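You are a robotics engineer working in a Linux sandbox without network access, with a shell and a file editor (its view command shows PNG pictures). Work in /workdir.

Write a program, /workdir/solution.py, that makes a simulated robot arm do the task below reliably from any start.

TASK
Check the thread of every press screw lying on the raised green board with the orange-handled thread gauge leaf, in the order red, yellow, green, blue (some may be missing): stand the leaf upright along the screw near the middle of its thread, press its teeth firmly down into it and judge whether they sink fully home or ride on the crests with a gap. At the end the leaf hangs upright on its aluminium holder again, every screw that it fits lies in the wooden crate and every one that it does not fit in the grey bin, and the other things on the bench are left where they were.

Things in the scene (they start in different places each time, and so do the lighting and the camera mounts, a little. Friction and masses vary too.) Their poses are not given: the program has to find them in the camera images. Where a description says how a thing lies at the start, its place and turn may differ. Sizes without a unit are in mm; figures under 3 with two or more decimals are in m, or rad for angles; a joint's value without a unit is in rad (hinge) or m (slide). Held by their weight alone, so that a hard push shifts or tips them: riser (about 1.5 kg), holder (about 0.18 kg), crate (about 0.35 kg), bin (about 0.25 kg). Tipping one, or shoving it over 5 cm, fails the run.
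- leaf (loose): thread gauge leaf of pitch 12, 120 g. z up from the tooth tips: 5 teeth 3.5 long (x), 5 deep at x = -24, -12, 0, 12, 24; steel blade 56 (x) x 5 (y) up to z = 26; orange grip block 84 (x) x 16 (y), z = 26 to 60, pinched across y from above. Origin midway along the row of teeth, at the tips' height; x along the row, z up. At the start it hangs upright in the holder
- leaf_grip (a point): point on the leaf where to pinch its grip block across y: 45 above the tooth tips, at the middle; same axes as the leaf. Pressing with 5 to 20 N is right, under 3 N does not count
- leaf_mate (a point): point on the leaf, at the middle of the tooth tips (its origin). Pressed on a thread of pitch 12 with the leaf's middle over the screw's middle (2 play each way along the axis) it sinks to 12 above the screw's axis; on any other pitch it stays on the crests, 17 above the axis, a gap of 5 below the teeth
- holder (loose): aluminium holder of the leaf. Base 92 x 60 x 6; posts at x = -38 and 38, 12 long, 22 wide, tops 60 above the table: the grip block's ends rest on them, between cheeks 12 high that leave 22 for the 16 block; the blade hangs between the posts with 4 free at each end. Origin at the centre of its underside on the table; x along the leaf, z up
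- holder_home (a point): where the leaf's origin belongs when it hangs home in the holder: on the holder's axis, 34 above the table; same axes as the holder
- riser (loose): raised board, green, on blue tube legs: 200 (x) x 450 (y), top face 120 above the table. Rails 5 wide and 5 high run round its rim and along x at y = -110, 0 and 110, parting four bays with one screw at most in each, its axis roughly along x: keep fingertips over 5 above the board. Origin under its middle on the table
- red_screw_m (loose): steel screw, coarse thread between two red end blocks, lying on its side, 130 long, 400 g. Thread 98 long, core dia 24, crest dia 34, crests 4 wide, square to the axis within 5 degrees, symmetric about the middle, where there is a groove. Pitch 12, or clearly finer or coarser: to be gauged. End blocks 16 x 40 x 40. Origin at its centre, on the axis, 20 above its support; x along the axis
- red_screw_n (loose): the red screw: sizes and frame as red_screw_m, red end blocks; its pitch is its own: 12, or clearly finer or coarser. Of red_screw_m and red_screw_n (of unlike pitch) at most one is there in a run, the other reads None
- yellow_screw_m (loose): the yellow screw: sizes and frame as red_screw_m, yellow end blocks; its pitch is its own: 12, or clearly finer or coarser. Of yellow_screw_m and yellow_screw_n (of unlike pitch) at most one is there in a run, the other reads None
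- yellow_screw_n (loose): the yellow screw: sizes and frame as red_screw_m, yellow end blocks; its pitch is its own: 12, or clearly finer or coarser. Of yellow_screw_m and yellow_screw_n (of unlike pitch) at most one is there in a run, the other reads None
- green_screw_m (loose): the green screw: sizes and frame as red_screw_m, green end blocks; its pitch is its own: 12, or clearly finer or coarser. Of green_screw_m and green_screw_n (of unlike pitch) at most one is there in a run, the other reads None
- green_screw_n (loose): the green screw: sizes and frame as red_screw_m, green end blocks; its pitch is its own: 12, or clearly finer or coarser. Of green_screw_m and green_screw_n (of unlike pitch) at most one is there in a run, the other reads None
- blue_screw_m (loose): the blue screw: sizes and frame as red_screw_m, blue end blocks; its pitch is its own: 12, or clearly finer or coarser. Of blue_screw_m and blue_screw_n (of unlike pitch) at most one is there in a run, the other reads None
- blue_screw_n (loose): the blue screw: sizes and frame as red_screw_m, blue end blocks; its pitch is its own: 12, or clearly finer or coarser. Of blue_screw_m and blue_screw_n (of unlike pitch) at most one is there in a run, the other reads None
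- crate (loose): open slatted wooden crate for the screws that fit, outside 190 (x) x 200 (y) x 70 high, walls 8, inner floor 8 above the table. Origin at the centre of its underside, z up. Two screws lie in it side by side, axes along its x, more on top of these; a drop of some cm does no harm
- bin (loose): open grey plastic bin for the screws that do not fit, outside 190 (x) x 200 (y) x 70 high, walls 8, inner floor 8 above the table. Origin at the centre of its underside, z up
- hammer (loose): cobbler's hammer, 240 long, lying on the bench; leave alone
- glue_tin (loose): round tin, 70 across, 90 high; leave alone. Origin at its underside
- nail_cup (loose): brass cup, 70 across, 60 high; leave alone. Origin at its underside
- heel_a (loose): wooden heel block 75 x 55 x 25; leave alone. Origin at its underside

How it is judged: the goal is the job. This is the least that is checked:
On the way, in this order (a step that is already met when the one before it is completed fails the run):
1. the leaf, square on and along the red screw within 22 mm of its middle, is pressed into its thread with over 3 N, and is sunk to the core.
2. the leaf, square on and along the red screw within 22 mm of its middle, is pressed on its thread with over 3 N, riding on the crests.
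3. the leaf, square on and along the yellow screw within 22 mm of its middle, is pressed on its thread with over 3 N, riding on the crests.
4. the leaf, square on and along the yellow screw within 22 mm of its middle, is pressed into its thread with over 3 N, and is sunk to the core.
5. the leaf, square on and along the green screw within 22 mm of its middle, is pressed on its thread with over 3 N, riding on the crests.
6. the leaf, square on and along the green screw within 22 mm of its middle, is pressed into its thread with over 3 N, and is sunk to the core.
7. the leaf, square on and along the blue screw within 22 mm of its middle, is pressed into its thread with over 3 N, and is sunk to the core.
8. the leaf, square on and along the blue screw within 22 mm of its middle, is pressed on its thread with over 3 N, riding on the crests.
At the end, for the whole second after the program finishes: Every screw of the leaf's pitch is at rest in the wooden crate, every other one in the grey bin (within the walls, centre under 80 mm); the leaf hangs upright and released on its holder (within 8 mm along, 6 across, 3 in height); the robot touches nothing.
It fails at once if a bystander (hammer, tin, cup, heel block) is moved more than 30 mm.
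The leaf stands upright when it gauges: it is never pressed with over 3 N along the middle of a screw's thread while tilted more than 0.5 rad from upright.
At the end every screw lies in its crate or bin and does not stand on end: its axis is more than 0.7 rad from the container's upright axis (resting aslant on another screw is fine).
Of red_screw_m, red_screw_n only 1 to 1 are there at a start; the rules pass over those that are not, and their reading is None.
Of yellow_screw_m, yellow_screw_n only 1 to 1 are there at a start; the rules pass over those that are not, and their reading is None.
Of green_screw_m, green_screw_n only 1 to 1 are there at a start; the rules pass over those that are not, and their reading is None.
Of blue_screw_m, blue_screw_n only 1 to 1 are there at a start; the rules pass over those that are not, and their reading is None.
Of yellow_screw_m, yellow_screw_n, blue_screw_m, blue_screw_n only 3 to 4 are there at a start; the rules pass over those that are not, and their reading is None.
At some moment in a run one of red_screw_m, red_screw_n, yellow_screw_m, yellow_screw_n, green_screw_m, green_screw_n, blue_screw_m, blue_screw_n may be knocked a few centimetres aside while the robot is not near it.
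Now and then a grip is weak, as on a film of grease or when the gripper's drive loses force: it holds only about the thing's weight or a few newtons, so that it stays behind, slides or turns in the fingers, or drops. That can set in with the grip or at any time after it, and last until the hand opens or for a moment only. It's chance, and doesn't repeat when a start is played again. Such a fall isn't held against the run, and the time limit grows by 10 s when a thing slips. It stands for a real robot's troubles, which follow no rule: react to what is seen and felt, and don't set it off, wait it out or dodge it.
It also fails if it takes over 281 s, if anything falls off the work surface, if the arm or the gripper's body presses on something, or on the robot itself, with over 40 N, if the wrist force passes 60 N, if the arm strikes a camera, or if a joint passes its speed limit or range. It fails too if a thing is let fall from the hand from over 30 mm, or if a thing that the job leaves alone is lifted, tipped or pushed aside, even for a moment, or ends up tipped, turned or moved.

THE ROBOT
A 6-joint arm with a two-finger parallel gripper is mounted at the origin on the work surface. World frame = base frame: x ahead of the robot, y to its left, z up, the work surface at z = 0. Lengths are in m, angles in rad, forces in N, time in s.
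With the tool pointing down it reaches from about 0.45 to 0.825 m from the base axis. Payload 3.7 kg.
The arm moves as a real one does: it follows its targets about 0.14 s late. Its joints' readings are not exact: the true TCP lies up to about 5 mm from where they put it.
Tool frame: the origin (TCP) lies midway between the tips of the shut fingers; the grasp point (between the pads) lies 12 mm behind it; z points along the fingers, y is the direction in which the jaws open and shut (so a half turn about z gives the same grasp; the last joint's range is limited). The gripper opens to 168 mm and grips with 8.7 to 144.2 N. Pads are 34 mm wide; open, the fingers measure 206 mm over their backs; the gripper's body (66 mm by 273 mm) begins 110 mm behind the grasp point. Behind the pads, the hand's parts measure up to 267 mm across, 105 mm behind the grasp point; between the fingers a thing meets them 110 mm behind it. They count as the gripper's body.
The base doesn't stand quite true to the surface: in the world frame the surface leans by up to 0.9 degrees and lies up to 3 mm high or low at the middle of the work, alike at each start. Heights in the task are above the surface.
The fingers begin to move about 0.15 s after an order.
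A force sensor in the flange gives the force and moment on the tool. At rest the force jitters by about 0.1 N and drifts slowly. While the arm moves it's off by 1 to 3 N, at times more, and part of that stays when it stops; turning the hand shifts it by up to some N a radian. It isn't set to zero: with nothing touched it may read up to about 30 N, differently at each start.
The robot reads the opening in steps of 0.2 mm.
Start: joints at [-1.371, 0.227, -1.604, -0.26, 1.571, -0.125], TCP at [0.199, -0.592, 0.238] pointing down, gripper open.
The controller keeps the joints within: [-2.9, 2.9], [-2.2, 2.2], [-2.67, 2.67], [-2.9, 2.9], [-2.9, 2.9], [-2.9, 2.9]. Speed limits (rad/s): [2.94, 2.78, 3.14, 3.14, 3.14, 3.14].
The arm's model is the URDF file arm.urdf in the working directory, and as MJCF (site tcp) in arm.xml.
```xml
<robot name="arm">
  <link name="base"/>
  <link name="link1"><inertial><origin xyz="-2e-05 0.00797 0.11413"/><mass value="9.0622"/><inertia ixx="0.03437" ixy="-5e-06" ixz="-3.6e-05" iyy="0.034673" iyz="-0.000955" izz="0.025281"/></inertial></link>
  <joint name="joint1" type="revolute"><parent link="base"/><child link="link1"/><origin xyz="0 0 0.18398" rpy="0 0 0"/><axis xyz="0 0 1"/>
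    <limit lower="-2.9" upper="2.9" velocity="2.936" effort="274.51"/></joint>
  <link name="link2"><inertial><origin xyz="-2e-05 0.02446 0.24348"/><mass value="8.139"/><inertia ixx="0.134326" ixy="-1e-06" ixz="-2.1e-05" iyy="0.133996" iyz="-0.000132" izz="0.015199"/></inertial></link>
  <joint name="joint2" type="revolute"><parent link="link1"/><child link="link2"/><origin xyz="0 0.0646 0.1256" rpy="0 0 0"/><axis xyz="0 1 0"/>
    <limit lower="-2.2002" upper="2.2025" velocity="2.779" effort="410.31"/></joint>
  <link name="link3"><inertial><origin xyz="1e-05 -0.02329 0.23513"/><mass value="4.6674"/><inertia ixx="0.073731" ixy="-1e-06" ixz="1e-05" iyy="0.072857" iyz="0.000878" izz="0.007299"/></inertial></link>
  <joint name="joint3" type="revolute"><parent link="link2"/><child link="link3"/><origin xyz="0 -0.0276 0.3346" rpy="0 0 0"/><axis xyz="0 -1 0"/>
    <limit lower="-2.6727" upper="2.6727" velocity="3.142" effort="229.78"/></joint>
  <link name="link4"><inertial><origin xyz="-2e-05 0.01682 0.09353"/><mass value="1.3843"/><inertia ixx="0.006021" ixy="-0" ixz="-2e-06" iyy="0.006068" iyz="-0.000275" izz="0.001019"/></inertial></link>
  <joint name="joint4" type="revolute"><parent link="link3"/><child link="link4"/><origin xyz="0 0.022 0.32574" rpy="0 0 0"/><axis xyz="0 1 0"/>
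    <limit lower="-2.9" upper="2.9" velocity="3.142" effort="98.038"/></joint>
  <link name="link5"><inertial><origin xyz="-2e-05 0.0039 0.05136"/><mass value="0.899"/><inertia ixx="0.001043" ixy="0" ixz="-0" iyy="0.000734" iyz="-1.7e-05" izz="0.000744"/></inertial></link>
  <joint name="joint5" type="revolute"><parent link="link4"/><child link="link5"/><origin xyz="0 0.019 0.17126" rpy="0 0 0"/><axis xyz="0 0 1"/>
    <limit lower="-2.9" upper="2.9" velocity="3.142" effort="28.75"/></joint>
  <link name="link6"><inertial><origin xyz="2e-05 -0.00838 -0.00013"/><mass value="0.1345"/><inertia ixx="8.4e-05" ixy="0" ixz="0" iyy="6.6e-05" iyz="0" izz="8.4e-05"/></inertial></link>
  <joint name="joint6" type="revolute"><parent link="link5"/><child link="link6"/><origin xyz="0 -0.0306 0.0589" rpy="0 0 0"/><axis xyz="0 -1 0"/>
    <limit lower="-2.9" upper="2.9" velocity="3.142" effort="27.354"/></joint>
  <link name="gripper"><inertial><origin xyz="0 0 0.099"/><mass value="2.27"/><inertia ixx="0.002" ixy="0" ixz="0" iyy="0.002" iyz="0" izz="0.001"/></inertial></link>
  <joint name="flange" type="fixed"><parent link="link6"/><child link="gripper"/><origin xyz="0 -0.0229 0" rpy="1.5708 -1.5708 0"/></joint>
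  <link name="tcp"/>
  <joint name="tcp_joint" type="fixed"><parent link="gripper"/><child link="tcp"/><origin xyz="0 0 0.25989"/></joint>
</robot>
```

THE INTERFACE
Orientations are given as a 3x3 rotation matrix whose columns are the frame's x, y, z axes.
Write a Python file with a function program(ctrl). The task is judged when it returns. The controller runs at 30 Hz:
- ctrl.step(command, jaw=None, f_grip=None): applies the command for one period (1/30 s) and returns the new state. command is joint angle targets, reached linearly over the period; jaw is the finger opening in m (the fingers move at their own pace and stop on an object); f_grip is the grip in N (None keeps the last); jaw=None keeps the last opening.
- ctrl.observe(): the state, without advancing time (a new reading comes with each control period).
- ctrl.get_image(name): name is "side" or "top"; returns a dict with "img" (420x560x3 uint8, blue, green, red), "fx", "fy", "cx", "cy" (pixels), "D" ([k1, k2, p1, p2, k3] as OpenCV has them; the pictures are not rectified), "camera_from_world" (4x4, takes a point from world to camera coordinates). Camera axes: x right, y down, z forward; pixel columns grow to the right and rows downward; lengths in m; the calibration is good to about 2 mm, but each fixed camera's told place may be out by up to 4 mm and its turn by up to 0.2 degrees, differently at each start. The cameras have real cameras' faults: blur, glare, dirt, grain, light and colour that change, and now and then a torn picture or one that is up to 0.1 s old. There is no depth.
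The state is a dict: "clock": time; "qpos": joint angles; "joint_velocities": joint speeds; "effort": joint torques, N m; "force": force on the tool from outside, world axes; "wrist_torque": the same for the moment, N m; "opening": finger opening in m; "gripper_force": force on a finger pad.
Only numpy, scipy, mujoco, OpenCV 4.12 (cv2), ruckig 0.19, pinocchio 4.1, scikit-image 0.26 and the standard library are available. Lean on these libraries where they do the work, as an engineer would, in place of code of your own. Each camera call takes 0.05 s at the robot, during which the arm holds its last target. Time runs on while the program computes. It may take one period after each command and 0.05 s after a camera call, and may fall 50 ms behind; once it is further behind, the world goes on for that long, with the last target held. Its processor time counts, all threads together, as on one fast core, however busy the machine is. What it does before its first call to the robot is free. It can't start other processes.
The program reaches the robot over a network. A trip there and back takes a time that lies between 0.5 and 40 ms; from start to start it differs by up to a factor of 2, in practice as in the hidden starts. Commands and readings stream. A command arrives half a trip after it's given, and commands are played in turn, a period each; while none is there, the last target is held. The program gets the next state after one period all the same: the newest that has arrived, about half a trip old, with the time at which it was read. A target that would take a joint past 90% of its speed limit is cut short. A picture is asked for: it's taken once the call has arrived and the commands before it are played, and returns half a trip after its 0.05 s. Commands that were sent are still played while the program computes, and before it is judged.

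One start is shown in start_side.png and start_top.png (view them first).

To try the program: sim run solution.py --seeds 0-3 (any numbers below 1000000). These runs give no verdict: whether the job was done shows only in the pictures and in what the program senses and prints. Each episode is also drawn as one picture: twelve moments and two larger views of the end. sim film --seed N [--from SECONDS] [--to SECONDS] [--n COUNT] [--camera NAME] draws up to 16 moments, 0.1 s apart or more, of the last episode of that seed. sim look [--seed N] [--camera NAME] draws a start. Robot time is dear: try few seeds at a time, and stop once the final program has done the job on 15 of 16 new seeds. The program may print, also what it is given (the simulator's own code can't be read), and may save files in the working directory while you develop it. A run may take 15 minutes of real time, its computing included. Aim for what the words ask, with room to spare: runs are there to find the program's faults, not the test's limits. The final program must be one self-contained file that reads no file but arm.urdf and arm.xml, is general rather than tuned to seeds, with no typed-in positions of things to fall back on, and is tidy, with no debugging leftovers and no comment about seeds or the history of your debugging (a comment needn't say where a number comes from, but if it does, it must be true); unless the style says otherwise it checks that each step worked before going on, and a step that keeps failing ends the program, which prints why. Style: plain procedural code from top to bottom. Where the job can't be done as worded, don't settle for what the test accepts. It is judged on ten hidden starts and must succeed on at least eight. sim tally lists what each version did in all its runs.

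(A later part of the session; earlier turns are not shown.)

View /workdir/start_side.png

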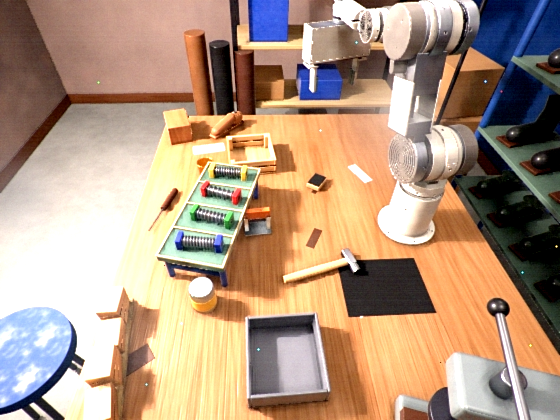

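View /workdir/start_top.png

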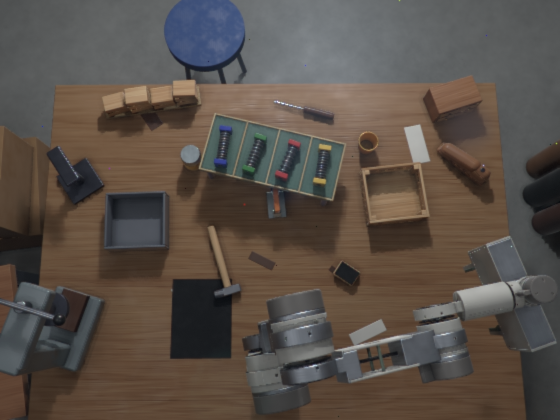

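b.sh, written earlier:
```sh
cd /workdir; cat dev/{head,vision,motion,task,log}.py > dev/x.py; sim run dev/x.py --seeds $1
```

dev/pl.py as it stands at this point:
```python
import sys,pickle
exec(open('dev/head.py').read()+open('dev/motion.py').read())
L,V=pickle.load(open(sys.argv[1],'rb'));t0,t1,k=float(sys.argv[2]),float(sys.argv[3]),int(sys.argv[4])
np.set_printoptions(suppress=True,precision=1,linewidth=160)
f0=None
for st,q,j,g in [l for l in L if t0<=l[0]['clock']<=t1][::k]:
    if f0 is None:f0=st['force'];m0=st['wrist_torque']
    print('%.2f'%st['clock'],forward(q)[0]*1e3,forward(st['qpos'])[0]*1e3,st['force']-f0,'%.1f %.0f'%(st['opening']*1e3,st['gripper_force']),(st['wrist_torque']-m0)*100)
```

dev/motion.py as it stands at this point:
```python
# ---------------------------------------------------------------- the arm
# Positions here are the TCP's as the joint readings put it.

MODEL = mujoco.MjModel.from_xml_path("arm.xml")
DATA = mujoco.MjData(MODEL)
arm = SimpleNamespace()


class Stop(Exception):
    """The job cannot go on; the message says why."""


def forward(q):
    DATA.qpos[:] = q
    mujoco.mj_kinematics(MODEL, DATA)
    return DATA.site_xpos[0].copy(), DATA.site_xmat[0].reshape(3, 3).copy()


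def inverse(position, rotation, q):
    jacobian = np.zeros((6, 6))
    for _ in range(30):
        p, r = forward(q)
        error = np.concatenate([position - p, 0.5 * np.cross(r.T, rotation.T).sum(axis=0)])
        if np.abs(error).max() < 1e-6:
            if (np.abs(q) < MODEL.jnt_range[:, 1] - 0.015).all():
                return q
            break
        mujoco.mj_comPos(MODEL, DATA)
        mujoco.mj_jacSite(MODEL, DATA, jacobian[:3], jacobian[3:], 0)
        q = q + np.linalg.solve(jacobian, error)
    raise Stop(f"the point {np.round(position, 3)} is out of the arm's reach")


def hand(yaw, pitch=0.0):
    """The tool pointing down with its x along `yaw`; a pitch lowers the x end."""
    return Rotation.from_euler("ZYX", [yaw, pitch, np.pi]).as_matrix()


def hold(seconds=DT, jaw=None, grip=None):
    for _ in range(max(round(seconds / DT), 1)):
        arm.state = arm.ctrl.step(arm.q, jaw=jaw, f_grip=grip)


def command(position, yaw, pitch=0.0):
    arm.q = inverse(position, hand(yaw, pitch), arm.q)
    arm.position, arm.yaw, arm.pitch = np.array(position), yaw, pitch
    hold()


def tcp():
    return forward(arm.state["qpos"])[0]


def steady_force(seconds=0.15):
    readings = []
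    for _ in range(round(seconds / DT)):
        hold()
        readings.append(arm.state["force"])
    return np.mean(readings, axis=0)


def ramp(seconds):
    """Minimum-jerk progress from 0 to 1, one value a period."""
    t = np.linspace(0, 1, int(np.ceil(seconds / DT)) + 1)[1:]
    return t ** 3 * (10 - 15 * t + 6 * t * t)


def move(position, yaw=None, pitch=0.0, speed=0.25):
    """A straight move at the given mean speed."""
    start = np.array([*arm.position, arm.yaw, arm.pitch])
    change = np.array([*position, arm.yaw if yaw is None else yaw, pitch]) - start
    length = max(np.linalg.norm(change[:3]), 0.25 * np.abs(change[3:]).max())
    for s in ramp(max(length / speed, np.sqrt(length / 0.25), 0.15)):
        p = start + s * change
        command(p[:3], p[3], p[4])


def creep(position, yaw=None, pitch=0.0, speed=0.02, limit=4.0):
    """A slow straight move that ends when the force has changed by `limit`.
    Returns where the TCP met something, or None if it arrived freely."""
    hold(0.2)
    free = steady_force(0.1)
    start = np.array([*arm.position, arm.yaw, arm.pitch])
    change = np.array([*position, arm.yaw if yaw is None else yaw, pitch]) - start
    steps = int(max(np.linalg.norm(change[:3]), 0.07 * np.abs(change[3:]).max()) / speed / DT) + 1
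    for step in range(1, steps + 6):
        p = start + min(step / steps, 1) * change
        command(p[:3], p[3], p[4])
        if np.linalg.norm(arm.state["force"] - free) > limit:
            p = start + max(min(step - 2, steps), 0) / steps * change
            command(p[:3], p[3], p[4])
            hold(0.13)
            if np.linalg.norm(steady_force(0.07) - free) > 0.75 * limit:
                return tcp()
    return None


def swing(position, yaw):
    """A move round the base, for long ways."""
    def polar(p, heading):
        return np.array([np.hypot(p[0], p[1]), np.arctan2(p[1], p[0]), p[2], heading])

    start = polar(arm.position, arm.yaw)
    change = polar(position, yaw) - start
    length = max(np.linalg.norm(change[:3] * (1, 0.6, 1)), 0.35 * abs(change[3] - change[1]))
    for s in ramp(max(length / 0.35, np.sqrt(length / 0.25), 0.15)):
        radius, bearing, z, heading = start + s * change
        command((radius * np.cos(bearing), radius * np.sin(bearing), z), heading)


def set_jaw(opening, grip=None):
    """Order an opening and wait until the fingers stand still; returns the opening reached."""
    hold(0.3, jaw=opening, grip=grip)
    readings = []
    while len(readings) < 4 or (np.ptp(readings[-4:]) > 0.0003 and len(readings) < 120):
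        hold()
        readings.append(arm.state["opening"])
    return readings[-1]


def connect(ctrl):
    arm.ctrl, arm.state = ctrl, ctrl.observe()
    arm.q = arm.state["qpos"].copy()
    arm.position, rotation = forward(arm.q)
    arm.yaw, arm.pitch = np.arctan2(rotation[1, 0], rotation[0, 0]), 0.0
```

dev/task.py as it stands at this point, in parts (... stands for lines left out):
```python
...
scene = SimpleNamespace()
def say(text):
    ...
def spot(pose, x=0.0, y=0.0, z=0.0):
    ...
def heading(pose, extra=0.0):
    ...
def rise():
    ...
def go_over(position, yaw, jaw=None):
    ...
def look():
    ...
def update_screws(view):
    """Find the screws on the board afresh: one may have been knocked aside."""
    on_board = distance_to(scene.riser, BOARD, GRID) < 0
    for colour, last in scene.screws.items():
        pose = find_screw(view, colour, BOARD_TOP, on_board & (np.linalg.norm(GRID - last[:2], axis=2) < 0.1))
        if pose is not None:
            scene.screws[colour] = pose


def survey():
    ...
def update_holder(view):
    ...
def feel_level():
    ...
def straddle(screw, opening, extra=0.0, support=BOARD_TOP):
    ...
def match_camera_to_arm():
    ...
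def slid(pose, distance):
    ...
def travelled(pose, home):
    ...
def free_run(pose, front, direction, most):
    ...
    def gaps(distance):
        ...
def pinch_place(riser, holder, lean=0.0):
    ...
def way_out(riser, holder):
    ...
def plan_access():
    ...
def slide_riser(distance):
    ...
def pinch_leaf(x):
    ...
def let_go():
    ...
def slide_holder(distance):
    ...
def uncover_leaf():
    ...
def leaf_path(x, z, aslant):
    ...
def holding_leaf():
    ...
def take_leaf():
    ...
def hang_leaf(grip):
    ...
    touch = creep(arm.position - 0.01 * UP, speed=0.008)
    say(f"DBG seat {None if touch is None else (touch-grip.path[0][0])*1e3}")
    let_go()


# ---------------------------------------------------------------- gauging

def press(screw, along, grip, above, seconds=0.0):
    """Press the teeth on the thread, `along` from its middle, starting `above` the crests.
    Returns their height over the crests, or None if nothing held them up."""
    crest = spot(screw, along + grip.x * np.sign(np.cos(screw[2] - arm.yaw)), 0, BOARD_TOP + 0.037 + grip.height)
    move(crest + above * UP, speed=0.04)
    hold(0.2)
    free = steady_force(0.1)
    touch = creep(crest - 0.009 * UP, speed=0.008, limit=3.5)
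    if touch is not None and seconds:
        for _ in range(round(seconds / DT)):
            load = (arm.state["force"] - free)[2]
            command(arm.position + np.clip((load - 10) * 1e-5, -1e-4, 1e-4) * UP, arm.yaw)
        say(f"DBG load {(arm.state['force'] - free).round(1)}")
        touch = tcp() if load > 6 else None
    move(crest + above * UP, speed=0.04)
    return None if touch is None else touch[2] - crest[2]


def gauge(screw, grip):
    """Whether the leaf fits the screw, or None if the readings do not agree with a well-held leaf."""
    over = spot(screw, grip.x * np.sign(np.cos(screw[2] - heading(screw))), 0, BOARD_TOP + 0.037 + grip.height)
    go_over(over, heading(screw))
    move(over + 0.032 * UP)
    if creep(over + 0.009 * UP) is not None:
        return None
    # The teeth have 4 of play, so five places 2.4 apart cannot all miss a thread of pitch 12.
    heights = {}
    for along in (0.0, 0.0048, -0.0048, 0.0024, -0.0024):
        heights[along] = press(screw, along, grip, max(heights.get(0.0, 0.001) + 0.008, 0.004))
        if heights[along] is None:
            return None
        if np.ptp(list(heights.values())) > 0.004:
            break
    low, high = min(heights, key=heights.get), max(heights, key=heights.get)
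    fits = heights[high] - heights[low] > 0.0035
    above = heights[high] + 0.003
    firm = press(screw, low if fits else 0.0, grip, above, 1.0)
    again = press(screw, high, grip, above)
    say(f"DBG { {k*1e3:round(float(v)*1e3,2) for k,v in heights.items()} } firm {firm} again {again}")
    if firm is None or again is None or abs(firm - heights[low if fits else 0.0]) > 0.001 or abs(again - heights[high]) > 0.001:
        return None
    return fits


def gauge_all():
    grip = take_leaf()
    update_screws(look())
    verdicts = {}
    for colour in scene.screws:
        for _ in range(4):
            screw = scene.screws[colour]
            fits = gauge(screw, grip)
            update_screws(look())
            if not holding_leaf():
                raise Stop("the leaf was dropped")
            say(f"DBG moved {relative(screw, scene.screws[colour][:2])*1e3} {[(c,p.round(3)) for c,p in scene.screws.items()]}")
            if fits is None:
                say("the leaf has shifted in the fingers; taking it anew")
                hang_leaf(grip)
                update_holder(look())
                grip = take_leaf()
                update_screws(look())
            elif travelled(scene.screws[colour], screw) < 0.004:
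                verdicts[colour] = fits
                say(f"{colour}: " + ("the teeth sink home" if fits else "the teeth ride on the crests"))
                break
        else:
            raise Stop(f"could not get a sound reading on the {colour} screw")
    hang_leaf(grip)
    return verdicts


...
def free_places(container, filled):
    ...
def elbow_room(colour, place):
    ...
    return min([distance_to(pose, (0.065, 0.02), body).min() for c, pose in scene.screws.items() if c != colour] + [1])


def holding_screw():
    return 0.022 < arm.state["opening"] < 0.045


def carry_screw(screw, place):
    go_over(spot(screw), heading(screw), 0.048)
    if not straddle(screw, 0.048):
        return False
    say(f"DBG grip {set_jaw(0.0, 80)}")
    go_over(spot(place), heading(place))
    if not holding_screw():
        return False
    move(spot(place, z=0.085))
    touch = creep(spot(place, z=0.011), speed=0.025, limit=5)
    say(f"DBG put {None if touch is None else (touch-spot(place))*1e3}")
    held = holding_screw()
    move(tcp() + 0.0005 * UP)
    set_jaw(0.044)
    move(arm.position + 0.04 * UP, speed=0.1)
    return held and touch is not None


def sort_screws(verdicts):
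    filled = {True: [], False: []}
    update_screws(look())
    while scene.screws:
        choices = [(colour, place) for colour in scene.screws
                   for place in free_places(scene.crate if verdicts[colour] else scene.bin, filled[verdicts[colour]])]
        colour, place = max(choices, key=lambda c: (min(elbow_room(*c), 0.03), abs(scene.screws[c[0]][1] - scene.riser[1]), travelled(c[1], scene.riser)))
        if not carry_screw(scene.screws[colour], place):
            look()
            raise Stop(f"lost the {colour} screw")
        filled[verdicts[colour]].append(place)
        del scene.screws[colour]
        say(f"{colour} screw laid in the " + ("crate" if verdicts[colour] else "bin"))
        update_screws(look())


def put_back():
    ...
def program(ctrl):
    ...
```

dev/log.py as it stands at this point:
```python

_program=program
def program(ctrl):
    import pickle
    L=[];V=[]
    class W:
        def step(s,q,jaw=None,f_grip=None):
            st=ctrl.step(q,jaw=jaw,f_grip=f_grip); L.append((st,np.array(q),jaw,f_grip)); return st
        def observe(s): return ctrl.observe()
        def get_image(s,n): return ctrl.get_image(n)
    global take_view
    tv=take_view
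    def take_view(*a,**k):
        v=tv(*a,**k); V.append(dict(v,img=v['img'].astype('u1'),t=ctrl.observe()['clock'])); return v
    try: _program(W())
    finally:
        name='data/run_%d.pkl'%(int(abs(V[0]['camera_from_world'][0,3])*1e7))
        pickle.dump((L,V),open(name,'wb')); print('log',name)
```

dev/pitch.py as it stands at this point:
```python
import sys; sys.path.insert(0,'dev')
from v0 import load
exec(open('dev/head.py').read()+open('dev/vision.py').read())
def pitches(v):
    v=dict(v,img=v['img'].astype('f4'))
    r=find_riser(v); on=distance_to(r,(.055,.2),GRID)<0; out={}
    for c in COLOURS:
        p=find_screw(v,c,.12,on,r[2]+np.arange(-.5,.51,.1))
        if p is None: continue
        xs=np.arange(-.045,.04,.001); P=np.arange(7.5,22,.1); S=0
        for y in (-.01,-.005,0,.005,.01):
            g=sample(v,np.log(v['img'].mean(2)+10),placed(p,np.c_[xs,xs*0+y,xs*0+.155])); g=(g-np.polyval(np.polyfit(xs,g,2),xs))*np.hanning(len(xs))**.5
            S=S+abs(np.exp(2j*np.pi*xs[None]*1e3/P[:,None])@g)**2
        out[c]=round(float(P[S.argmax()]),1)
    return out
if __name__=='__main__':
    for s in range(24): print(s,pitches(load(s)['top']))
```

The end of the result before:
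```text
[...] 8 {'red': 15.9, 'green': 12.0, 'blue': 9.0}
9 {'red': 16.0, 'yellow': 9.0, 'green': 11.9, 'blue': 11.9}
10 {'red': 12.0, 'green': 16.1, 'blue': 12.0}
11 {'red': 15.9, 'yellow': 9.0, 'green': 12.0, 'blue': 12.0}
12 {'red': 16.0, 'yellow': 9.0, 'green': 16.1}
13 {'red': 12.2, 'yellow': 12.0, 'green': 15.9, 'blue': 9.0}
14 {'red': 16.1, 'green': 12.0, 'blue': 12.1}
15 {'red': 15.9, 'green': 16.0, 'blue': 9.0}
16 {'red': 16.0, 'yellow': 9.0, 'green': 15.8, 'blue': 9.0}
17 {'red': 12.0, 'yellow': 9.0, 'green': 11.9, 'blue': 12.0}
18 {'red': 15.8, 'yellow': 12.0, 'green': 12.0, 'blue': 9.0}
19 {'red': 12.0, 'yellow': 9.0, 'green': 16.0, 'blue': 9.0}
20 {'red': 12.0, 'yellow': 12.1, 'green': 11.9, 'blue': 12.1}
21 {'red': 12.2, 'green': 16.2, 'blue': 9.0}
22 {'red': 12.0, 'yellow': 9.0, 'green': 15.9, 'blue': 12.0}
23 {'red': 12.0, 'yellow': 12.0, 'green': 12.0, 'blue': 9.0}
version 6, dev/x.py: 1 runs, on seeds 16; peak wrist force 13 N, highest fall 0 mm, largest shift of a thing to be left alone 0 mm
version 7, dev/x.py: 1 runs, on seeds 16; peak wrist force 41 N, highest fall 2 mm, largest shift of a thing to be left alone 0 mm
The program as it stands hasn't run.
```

```bash
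cd /workdir; python - <<'E'
s=open('dev/motion.py').read()
s=s.replace('speed=0.02, limit=4.0):','speed=0.02, limit=4.0, free=None):').replace('''    hold(0.2)
    free = steady_force(0.1)
''','''    if free is None:
        free = steady_force()
''').replace("steady_force(0.07) - free","arm.state[\"force\"] - free").replace("hold(0.13)","hold(0.17)")
a=s.index('def steady_force');b=s.index('def ramp')
s=s[:a]+'''def steady_force():
    """The force reading once the arm has caught up with its target."""
    hold(0.2)
    readings = []
    for _ in range(3):
        hold()
        readings.append(arm.state["force"])
    return np.mean(readings, axis=0)


'''+s[b:]
open('dev/motion.py','w').write(s)
s=open('dev/task.py').read()
a=s.index('def press(');b=s.index('def gauge_all')
s=s[:a]+'''def gauge(screw, grip):
    """Whether the leaf fits the screw, or None if the readings are not those of a well-held leaf."""
    def crest(along):
        return spot(screw, along + grip.x, 0, BOARD_TOP + 0.037 + grip.height)

    def press(along, above, seconds=0.0):
        """The teeth's height over the crests when pressed down; nan if nothing holds them up."""
        move((*arm.position[:2], crest(along)[2] + above), speed=0.05)
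        move(crest(along) + above * UP, speed=0.05)
        touch = creep(crest(along) - 0.009 * UP, speed=0.008, limit=3.5, free=free)
        if touch is not None and seconds:
            for _ in range(round(seconds / DT)):
                load = (arm.state["force"] - free)[2]
                command(arm.position + np.clip((load - 10) * 1e-5, -1e-4, 1e-4) * UP, arm.yaw)
            say(f"DBG load {(arm.state['force'] - free).round(1)}")
            touch = tcp() if load > 6 else None
        return np.nan if touch is None else touch[2] - crest(along)[2]

    go_over(crest(0), heading(screw))
    move(crest(0) + 0.03 * UP)
    free = steady_force()
    if creep(crest(0) + 0.004 * UP, speed=0.022, free=free) is not None:
        return None
    # The teeth have 4 of play: of these places one must let them into a thread of pitch 12,
    # and one of the first two must put them on its crests.
    heights = {}
    for along in (0.0, 0.0048, -0.0048, 0.0024, -0.0024):
        top = max(heights.values(), default=0.002)
        heights[along] = press(along, top + (0.007 if len(heights) == 1 else 0.002))
        if np.isnan(heights[along]):
            return None
        if np.ptp(list(heights.values())) > 0.004:
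            break
    low, high = min(heights, key=heights.get), max(heights, key=heights.get)
    fits = heights[high] - heights[low] > 0.0035
    # Pressing again at the same places tells a step in the thread from a slip in the fingers.
    place = low if fits else 0.0
    errors = [press(place, heights[high] + 0.002, 1.0) - heights[place]]
    if fits:
        errors.append(press(high, heights[high] + 0.002) - heights[high])
    say(f"DBG { {k*1e3:round(float(v)*1e3,2) for k,v in heights.items()} } {np.array(errors)*1e3}")
    return fits if (np.abs(errors) < 0.001).all() else None


'''+s[b:]
s=s.replace('''    move(spot(place, z=0.085))
    touch = creep(spot(place, z=0.011), speed=0.025, limit=5)''','''    move(spot(place, z=0.077 if upper else 0.037))
    touch = creep(spot(place, z=0.011), speed=0.014, limit=4)''').replace("def carry_screw(screw, place)","def carry_screw(screw, place, upper)").replace("carry_screw(scene.screws[colour], place)","carry_screw(scene.screws[colour], place, len(filled[verdicts[colour]]) > 1)").replace("set_jaw(0.0, 80)","set_jaw(0.0, 70)")
s=s.replace(''' {[(c,p.round(3)) for c,p in scene.screws.items()]}''','')
s=s.replace('''        if pose is not None:
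            scene.screws[colour] = pose''','''        if pose is not None:
            if travelled(pose,last)>.003: say(f"DBG {colour} shifted {relative(last,pose[:2])*1e3} {pose[2]-last[2]} {relative(scene.riser,pose[:2])*1e3}")
            scene.screws[colour] = pose''')
open('dev/task.py','w').write(s)
s=open('dev/log.py').read()
s=s.replace("print('log',name)","print('log',name,pitches(V[0]))")
p=open('dev/pitch.py').read(); s=p[p.index('def pitches'):p.index('if __name')]+s
open('dev/log.py','w').write("np.set_printoptions(suppress=True,precision=3,legacy='1.25')\n"+s)
E
bash dev/b.sh 13,14,10
```

```text
seed 13: ran (199.21 s, 12.3 s of it while the program computed)
  peaks (forces smoothed over 0.04 s; joint_speed as a share of its limit): {'wrist_N': 21.76, 'joint_speed': 0.59}
  printed:
       0.0 s  screws on the board: red, yellow, green, blue
      15.5 s  DBG level [-0.007 -0.007  0.001] res [-0.023  0.022  0.03  -0.029]
      30.7 s  DBG red shifted [ 7.176 -0.042] 0.0007793458680825371 [ 19.907 -51.746]
      30.7 s  camera and arm differ by [-6.9  2. ] mm
      30.7 s  DBG plan (0.0, 0.041) holder [0.495 0.054 0.035]
      44.8 s  DBG plan (0.0, 0.0) holder [0.455 0.052 0.046]
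      55.4 s  leaf taken DBG x 0.0
      57.8 s  DBG red shifted [-0.569 29.379] 0.14565037603636843 [ 23.72  -22.419]
      68.0 s  DBG load [-2.6  0.2  9.4]
      69.1 s  DBG {0.0: -5.58, 4.8: -0.65} [-0.033 -0.008]
      71.4 s  DBG moved [0.214 0.102]
      71.4 s  red: the teeth sink home
      82.3 s  DBG load [-1.6 -0.4  9.2]
      83.4 s  DBG {0.0: -5.68, 4.8: -0.74} [-0.029 -0.003]
      85.3 s  DBG moved [ 0.017 -0.192]
      85.3 s  yellow: the teeth sink home
      97.8 s  DBG load [-1.7 -0.3  9.7]
      97.8 s  DBG {0.0: -0.73, 4.8: -0.83, -4.8: -0.93, 2.4: -0.82, -2.4: -0.85} [-0.077]
      99.9 s  DBG moved [0.058 0.167]
      99.9 s  green: the teeth ride on the crests
     112.9 s  DBG load [-1.8  0.6  9.1]
     112.9 s  DBG {0.0: -0.73, 4.8: -0.8, -4.8: -0.84, 2.4: -0.78, -2.4: -0.83} [-0.066]
     114.9 s  DBG moved [ 0.065 -0.209]
     114.9 s  blue: the teeth ride on the crests
     121.9 s  DBG hang None
     124.1 s  DBG hang None
     124.9 s  DBG seat [ 1.335 -0.103 -0.351]
     134.1 s  DBG grip 0.032256
     138.9 s  DBG put [ 0.613  0.646 18.276]
     140.0 s  yellow screw laid in the crate
     148.2 s  DBG grip 0.032704
     152.8 s  DBG put [ 0.884 -0.705 18.578]
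     153.8 s  blue screw laid in the bin
     162.0 s  DBG grip 0.032032
     166.9 s  DBG put [ 0.769 -0.489 18.671]
     167.9 s  green screw laid in the bin
     175.7 s  DBG grip 0.032256
     180.7 s  DBG put [ 0.806  0.684 18.369]
     181.8 s  red screw laid in the crate
     196.4 s  done DBG [0.495 0.055 0.063] [0.495 0.054 0.035]
    log data/run_67518.pkl {'red': 12.2, 'yellow': 12.0, 'green': 15.9, 'blue': 9.0}
seed 14: ran (162.1 s, 9.17 s of it while the program computed)
  peaks (forces smoothed over 0.04 s; joint_speed as a share of its limit): {'wrist_N': 24.45, 'joint_speed': 0.58}
  printed:
       0.0 s  screws on the board: red, green, blue
      12.1 s  DBG level [-0.006 -0.006  0.001] res [ 0.005 -0.004 -0.001]
      26.9 s  camera and arm differ by [0.3 0. ] mm
      26.9 s  DBG plan (0.0, 0.017) holder [ 0.426 -0.042 -0.07 ]
      39.7 s  DBG plan (0.0, 0.0) holder [ 0.408 -0.041 -0.069]
      50.1 s  leaf taken DBG x 0.0
      52.5 s  DBG blue shifted [-29.404  18.037] 0.043024769253075745 [-29.691 -34.454]
      64.9 s  DBG load [-2.4  0.7  9.1]
      64.9 s  DBG {0.0: -0.74, 4.8: -0.83, -4.8: -0.95, 2.4: -0.87, -2.4: -0.78} [-0.082]
      67.1 s  DBG moved [0.118 0.083]
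      67.1 s  red: the teeth ride on the crests
      76.6 s  DBG load [-1.9  0.8  9.1]
      77.6 s  DBG {0.0: -5.55, 4.8: -0.63} [-0.032 -0.013]
      79.4 s  DBG moved [ 0.098 -0.005]
      79.4 s  green: the teeth sink home
      89.1 s  DBG load [-2.6  1.3  9.5]
      90.1 s  DBG {0.0: -5.53, 4.8: -0.6} [-0.018 -0.009]
      92.1 s  DBG moved [ 0.098 -0.171]
      92.1 s  blue: the teeth sink home
      98.6 s  DBG hang None
     100.8 s  DBG hang None
     101.6 s  DBG seat [ 1.484 -0.468 -0.265]
     110.5 s  DBG grip 0.032256
     116.6 s  DBG put [ 0.695  0.781 17.669]
     117.6 s  green screw laid in the crate
     125.5 s  DBG grip 0.032032
     130.4 s  DBG put [ 0.49  -0.598 18.486]
     131.5 s  red screw laid in the bin
     138.5 s  DBG grip 0.032256
     144.0 s  DBG put [ 0.703  0.68  17.893]
     145.0 s  blue screw laid in the crate
     159.4 s  done DBG [ 0.429 -0.043 -0.074] [ 0.426 -0.042 -0.07 ]
    log data/run_177530.pkl {'red': 16.1, 'green': 12.0, 'blue': 12.1}
seed 10: ran (197.06 s, 10.69 s of it while the program computed)
  peaks (forces smoothed over 0.04 s; joint_speed as a share of its limit): {'wrist_N': 20.46, 'joint_speed': 0.57}
  printed:
       0.0 s  screws on the board: red, green, blue
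      12.6 s  DBG level [-0.006 -0.007  0.001] res [ 0.005 -0.006  0.001]
      27.2 s  DBG green shifted [ 35.008 -21.716] -0.005079977265270874 [ 26.225 150.024]
      27.2 s  DBG blue shifted [ 0.24  -4.345] -0.007218832607768622 [ -1.299 -55.845]
      27.2 s  camera and arm differ by [-1.6  4.1] mm
      27.2 s  DBG plan (0.042, 0.0) holder None
      39.2 s  board slid to 42 mm from its place
      39.2 s  DBG red shifted [41.889 -5.236] -0.006345245227384666 [ 2.461 56.639]
      39.2 s  DBG green shifted [42.184 -6.375] 0.002147364795624551 [ 26.022 149.838]
      39.2 s  DBG blue shifted [41.696 -5.597] -0.003452582397430848 [ -1.169 -55.673]
      39.2 s  DBG plan (0.0, 0.042) holder [ 0.481 -0.    -0.018]
      53.8 s  DBG plan (0.0, 0.0) holder [ 0.439  0.001 -0.027]
      67.1 s  leaf taken aslant DBG x 0.0
      80.3 s  DBG load [-1.3  0.4  9.3]
      81.3 s  DBG {0.0: -5.61, 4.8: -0.7} [-0.029 -0.006]
      83.7 s  DBG moved [-0.007  0.143]
      83.7 s  red: the teeth sink home
      96.9 s  DBG load [-2.1  0.2  9.2]
      96.9 s  DBG {0.0: -0.81, 4.8: -0.91, -4.8: -0.98, 2.4: -0.87, -2.4: -1.07} [-0.077]
      98.9 s  DBG moved [0.02  0.016]
      98.9 s  green: the teeth ride on the crests
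     109.1 s  DBG load [-2.3  1.   9.9]
     110.2 s  DBG {0.0: -5.62, 4.8: -0.73} [-0.034 -0.011]
     112.3 s  DBG moved [-0.537  0.088]
     112.3 s  blue: the teeth sink home
     119.2 s  DBG hang None
     120.3 s  DBG hang None
     121.4 s  DBG hang None
     122.9 s  DBG hang None
     123.9 s  DBG hang None
     124.6 s  DBG seat [ 1.343 -0.229 -0.321]
     134.6 s  DBG grip 0.032032
     139.9 s  DBG put [ 0.577 -0.627 18.354]
     140.9 s  green screw laid in the bin
     148.9 s  DBG grip 0.032256
     153.8 s  DBG put [ 0.717  0.457 18.338]
     154.8 s  red screw laid in the crate
     162.7 s  DBG grip 0.032256
     167.7 s  DBG put [ 0.908  0.494 18.508]
     168.7 s  blue screw laid in the crate
     193.4 s  board slid to 1 mm from its place
     194.3 s  done DBG None [ 0.481 -0.    -0.018]
    log data/run_249030.pkl {'red': 12.0, 'green': 16.1, 'blue': 12.0}
seed 10 drawn, picture: /workdir/pics/film_35_10.png
seed 13 drawn, picture: /workdir/pics/film_35_13.png
seed 14 drawn, picture: /workdir/pics/film_35_14.png
3 run
```

View /workdir/pics/film_35_10.png

```bash
cd /workdir; sim tally | tail -2; python dev/pl.py data/run_249030.pkl 30 36.5 6; python dev/pl.py data/run_249030.pkl 59 67.5 5
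```

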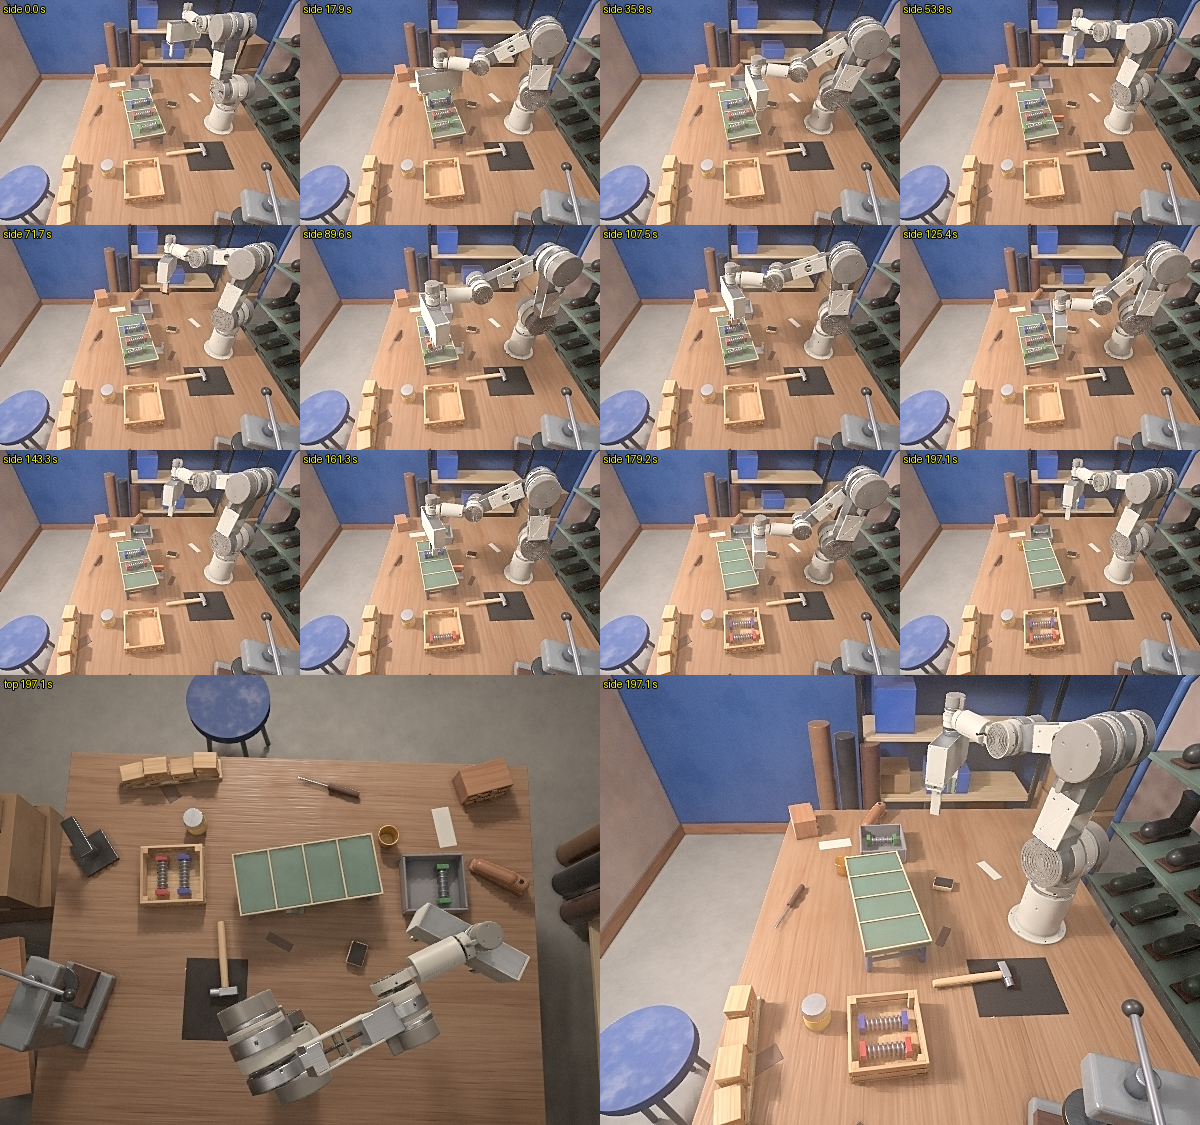

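```text
version 8, dev/x.py: 3 runs, on seeds 10,13-14; peak wrist force 24 N, highest fall 0 mm, largest shift of a thing to be left alone 3 mm
The program as it stands hasn't run.
30.01 [418.7 -52.2 240. ] [418.7 -52.7 240. ] [0. 0. 0.] 168.0 0 [0. 0. 0.]
30.21 [418.7 -52.2 237.1] [418.6 -52.8 239.9] [ 0.3 -0.2  0.3] 168.0 0 [-0.9 -1.9  0.5]
30.41 [418.7 -52.2 195.7] [420.2 -53.1 227. ] [-0.6  0.4  1.8] 168.0 0 [-2.4 -0.5 -2.4]
30.61 [418.7 -52.2 142.5] [419.8 -52.9 175. ] [ 0.6  0.3 -1.7] 168.0 0 [-2.8 -0.9 -2.3]
30.81 [418.7 -52.2 131.2] [415.7 -51.6 132. ] [ 0.5 -0.1 -2.6] 168.0 0 [-2.6  0.6  0.4]
31.01 [418.7 -52.2 131.2] [418.5 -52.4 131.2] [-0.2  0.5  0.2] 168.0 0 [-4.  -1.6 -2.1]
31.21 [418.7 -52.2 128.6] [419.7 -52.6 132.5] [ 0.2  0.5 -0.1] 168.0 0 [-0.8 -2.2 -2. ]
31.41 [418.7 -52.2 124.7] [418.9 -52.3 127.6] [ 0.3  0.2 -0.1] 168.0 0 [-0.9  1.7  1. ]
31.61 [418.7 -52.2 120.7] [418.7 -52.2 123.1] [-0.1  0.4 -0.1] 168.0 0 [-4.3 -0.6 -3.5]
31.81 [418.7 -52.2 116.8] [418.7 -52.2 119.2] [ 0.7 -0.4  0.3] 168.0 0 [-1.8  0.   1. ]
32.01 [418.7 -52.2 112.8] [418.7 -52.2 115.3] [ 0.7  0.1 -0.3] 168.0 0 [-1.3  0.9  1. ]
32.21 [418.7 -52.2 108.9] [418.7 -52.2 111.3] [-0.1 -0.3 -0.5] 168.0 0 [-1.2 -0.3 -0. ]
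32.41 [418.7 -52.2 106.2] [418.7 -52.2 107.4] [-0.4 -0.  -0.2] 168.0 0 [-2.8 -2.3 -1.8]
32.61 [418.7 -52.2 106.2] [418.5 -52.2 106. ] [-0.4  0.3  0.4] 168.0 0 [-3.2 -2.1 -1.7]
32.81 [418.7 -52.2 106.2] [418.6 -52.2 106.1] [ 0.  -0.2  0.2] 168.0 0 [-3.2 -1.  -2.2]
33.01 [421.  -51.8 106.2] [419.  -51.9 106. ] [-0.4 -0.   0. ] 168.0 0 [-2.8  3.6 -1. ]
33.21 [423.3 -51.3 106.2] [421.6 -51.5 106. ] [-0.3  0.  -0.4] 168.0 0 [-0.8 -2.1 -2.4]
33.41 [425.6 -50.8 106.2] [424.1 -51.1 106.1] [-0.6  0.4 -0.3] 168.0 0 [-2.  -2.5 -3.8]
33.61 [427.9 -50.4 106.2] [426.5 -50.7 106.2] [-0.   0.   0.1] 168.0 0 [-0.3 -0.2 -0.3]
33.81 [428.7 -50.2 106.2] [428.5 -50.3 106.1] [-8.1 -0.9  8.4] 168.0 4 [ 66.3 223.3  81.4]
34.01 [428.7 -50.2 106.2] [428.7 -50.2 106.1] [-9.4 -1.8 10.8] 168.0 5 [ 63.3 264.5  89.9]
34.21 [428.7 -50.2 106.2] [428.7 -50.2 106.1] [-9.7 -1.5 11. ] 168.0 5 [ 63.7 264.4  89.7]
34.41 [431.9 -49.6 106.2] [429.3 -50.1 106.1] [-9.6 -1.4  6.1] 168.0 4 [ 50.2 251.6  56.2]
34.61 [435.8 -48.8 106.2] [433.  -49.5 106. ] [-8.4 -0.7  6.2] 168.0 4 [ 12.7 220.9  11.9]
34.81 [439.7 -48.1 106.2] [436.8 -49.  106. ] [-8.2 -1.2  6. ] 168.0 4 [  0.9 224.    1.7]
35.01 [443.5 -47.3 106.2] [440.6 -48.2 105.9] [-8.4 -1.5  6.3] 168.0 4 [ -7.1 221.1  -1.6]
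35.21 [447.4 -46.6 106.2] [444.4 -47.5 105.9] [-8.5 -2.   6. ] 168.0 4 [ -6.1 220.2  -3. ]
35.41 [451.3 -45.8 106.1] [448.3 -46.7 105.9] [-8.7 -1.3  5.2] 168.0 4 [-11.3 216.1  -6.5]
35.61 [455.1 -45.  106.1] [452.2 -46.  105.8] [-7.5 -1.8  5.7] 168.0 4 [-14.5 217.4  -3.8]
35.81 [459.  -44.3 106.1] [456.  -45.2 105.8] [-7.8 -1.3  5.2] 168.0 4 [-15.6 214.9  -3.8]
36.01 [462.9 -43.5 106.1] [459.9 -44.5 105.8] [-8.4 -1.7  5.1] 168.0 4 [-14.6 215.2  -4.1]
36.21 [466.7 -42.8 106.1] [463.7 -43.7 105.7] [-8.2 -1.2  5.3] 168.0 4 [-17.2 213.6  -5.2]
36.41 [469.9 -42.1 106.1] [467.6 -43.  105.7] [-8.3 -1.8  5.4] 168.0 4 [-17.7 213.1  -4.8]
59.02 [437.7   5.2 108.7] [437.7   5.2 111.8] [0. 0. 0.] 28.0 0 [0. 0. 0.]
59.19 [437.7   5.2 104.6] [437.7   5.2 107.7] [-0.4 -0.5 -0.1] 28.0 0 [ 1.7 -1.1  0.8]
59.36 [437.7   5.2 100.5] [437.7   5.2 103.5] [-0.3  0.5  1.1] 28.0 0 [-0.1  1.2 -0.2]
59.52 [437.7   5.2  96.3] [437.7   5.2  99.4] [-0.1  0.5  0.6] 28.0 0 [ 0.3  1.6 -0.1]
59.69 [437.7   5.2  92.2] [437.7   5.2  95.3] [0.1 0.  0.3] 28.0 0 [0.6 0.6 0.7]
59.86 [437.7   5.2  88.1] [437.7   5.2  91.1] [-0.1 -0.3  0.5] 28.0 0 [ 0.9  0.1 -0. ]
60.02 [437.7   5.2  83.9] [437.7   5.2  87. ] [-0.9 -0.1  0.8] 28.0 0 [ 0.7  0.5 -0.2]
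60.19 [437.7   5.2  79.8] [437.7   5.2  82.9] [-0.1 -0.   0.3] 28.0 0 [ 1.7 -1.1 -0.7]
60.36 [437.7   5.2  75.7] [437.7   5.2  78.7] [ 0.2 -0.   0.6] 28.0 0 [ 0.4  0.9 -0.3]
60.52 [437.7   5.2  71.5] [437.7   5.2  74.6] [-0.3  0.6  0.5] 28.0 0 [-1.4  0.1 -2.4]
60.69 [437.7   5.2  67.4] [437.7   5.2  70.5] [0.  0.1 0.8] 28.0 0 [-0.5  1.4  0.4]
60.86 [437.7   5.2  65.7] [437.5   5.3  66.3] [0.2 0.4 0.1] 28.0 0 [-1.4  0.1 -1. ]
61.02 [437.7   5.2  65.7] [437.4   5.3  65.3] [-0.3  0.4  0.6] 28.0 0 [ 0.3 -0.5 -0.9]
61.19 [437.7   5.2  65.7] [437.5   5.2  65.5] [-0.7 -2.7  0.7] 15.9 2 [-0.4 10.5 -0.7]
61.36 [437.7   5.2  65.7] [437.6   5.2  65.6] [ 0.   0.  -0.9] 15.7 100 [ 0.8  1.2 -0.3]
61.52 [437.8   8.2  66.2] [437.7   5.9  65.8] [-0.3 -1.1 -1.3] 15.7 100 [-9.  -0.5 -0.1]
61.69 [437.6   3.1  66.2] [437.6   7.6  66.1] [-1.1  0.6 -1.7] 15.7 100 [16.1 -1.8 -0.8]
61.86 [439.7   4.2  66.2] [437.6   3.2  66.2] [-0.6 -1.5 -1.2] 15.7 100 [-9.5  2.1 -1.1]
62.02 [438.8   5.2  66.2] [440.2   4.   66.7] [ 0.1  0.4 -0.8] 15.7 100 [  1.7 -12.2  -2.3]
62.19 [433.7   5.3  66.3] [436.7   5.3  65.6] [-0.3 -0.2 -1.7] 15.7 100 [2.7 3.  0.9]
62.36 [437.7   5.2  66.2] [435.    5.6  66.9] [-1.2  0.4 -1.1] 15.7 100 [ 2.4 11.1 -1.3]
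62.52 [437.7   5.2  66.2] [437.1   5.2  66. ] [-0.4  0.2 -0.9] 15.7 100 [-0.3 -2.9 -2. ]
62.69 [437.9   5.2  66.8] [437.2   5.2  65.7] [-0.4  0.1 -1. ] 15.7 100 [ 0.7  0.6 -0.9]
62.86 [438.8   5.2  69.5] [437.4   5.2  66.6] [ 0.2  0.1 -2. ] 15.7 100 [-0.3 -2.9  2.4]
63.02 [439.8   5.2  72.1] [439.5   5.1  70.4] [-0.3  0.2 -1.5] 15.7 100 [ -2.  -23.4   0.7]
63.19 [440.8   5.1  74.8] [440.6   5.1  73.4] [-0.7 -0.  -1.4] 15.7 100 [ -3.7 -38.3   3.1]
63.36 [441.    5.1  75.4] [442.2   5.   75.8] [ 0.2 -0.1 -0.1] 15.7 100 [ -6.1 -65.2   4.3]
63.52 [441.    5.1  75.4] [440.6   5.1  75. ] [-0.4  0.5 -1.3] 15.7 100 [ -7.9 -50.2   5.5]
63.69 [441.    5.1  75.4] [440.6   5.1  75.1] [-0.   0.9 -0.9] 15.7 100 [ -8.2 -52.3   4.4]
63.86 [441.1   3.5  75.4] [440.8   4.6  75.3] [-0.1  0.5 -1. ] 15.7 100 [ -7.9 -51.4   5.7]
64.03 [441.3   1.9  75.4] [441.    3.2  75.5] [-0.4 -0.4 -0.2] 15.7 100 [ -6.1 -53.7  10. ]
64.19 [441.5   0.3  75.4] [441.4   1.5  75.5] [ 0.2  0.4 -0.9] 15.7 100 [ -5.2 -55.4  11.9]
64.36 [441.7  -1.3  75.4] [442.1  -0.2  75.8] [-0.6  0.3 -1. ] 15.7 100 [ -4.3 -56.3  13.4]
64.53 [441.9  -2.9  75.4] [442.3  -1.8  75.9] [-0.   0.6 -0.7] 15.7 100 [ -4.5 -56.5  17.7]
64.69 [442.1  -4.5  75.4] [442.1  -3.3  75.6] [ 0.1  0.3 -1.3] 15.7 100 [ -0.6 -57.2  21.1]
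64.86 [442.1  -4.8  75.4] [442.1  -4.6  75.5] [ 0.1  0.2 -1.1] 15.7 100 [ -0.1 -58.6  24.1]
65.03 [442.1  -4.8  75.4] [442.2  -4.8  75.5] [-0.1  0.6 -0.7] 15.7 100 [ -0.6 -59.7  23.1]
65.19 [442.1  -4.8  75.4] [442.2  -4.8  75.4] [-0.4  0.5 -0.7] 15.7 100 [  0.5 -60.   22.8]
65.36 [439.   -5.6  76. ] [440.8  -4.8  74.9] [ 0.7  0.1 -1.5] 15.7 100 [  0.3 -61.6  25.1]
65.53 [435.8  -6.4  76.5] [438.1  -5.3  75.8] [ 0.4  0.5 -1.5] 15.7 100 [  2.9 -58.5  26.1]
65.69 [432.7  -7.1  77. ] [435.4  -6.5  76.9] [ 0.6 -0.  -1. ] 15.7 100 [  2.6 -59.   25.9]
65.86 [430.2  -7.8  77.5] [432.   -7.3  77.2] [ 0.8 -0.3 -1.6] 15.7 100 [  2.6 -58.2  26.6]
66.03 [430.2  -7.8  77.5] [430.5  -7.8  77.8] [ 0.2 -0.4 -0.6] 15.7 100 [  2.9 -57.6  27.1]
66.19 [430.2  -7.8  77.5] [430.4  -7.8  77.7] [ 0.5 -0.1 -0.5] 15.7 100 [  1.6 -57.3  27.3]
66.36 [428.9  -8.1  77.7] [430.3  -7.8  77.7] [ 0.6 -0.2 -0.5] 15.7 100 [  1.6 -61.9  26.2]
66.53 [425.9  -9.   78.2] [427.7  -8.2  77.1] [ 1.3 -0.  -1.3] 15.7 100 [  3.4 -58.   27.9]
66.69 [422.9  -9.9  78.7] [425.1  -9.3  78.3] [ 0.9  0.2 -1. ] 15.7 100 [  2.8 -58.9  27.5]
66.86 [419.8 -10.8  79.2] [422.1 -10.1  78.9] [ 0.9  0.1 -1.5] 15.7 100 [  4.5 -57.7  28. ]
67.03 [418.6 -11.1  79.4] [419.2 -11.   79.4] [ 0.5  0.3 -0.9] 15.7 100 [  1.7 -53.   27. ]
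67.19 [418.6 -11.1  81.7] [418.8 -11.2  79.6] [ 1.4  0.  -1.2] 15.7 100 [  0.9 -63.7  28.5]
67.36 [418.6 -11.1 110. ] [415.1 -10.6  83.9] [ 0.9 -0.3 -4.7] 15.7 100 [  6.1 -64.3  28.3]
```

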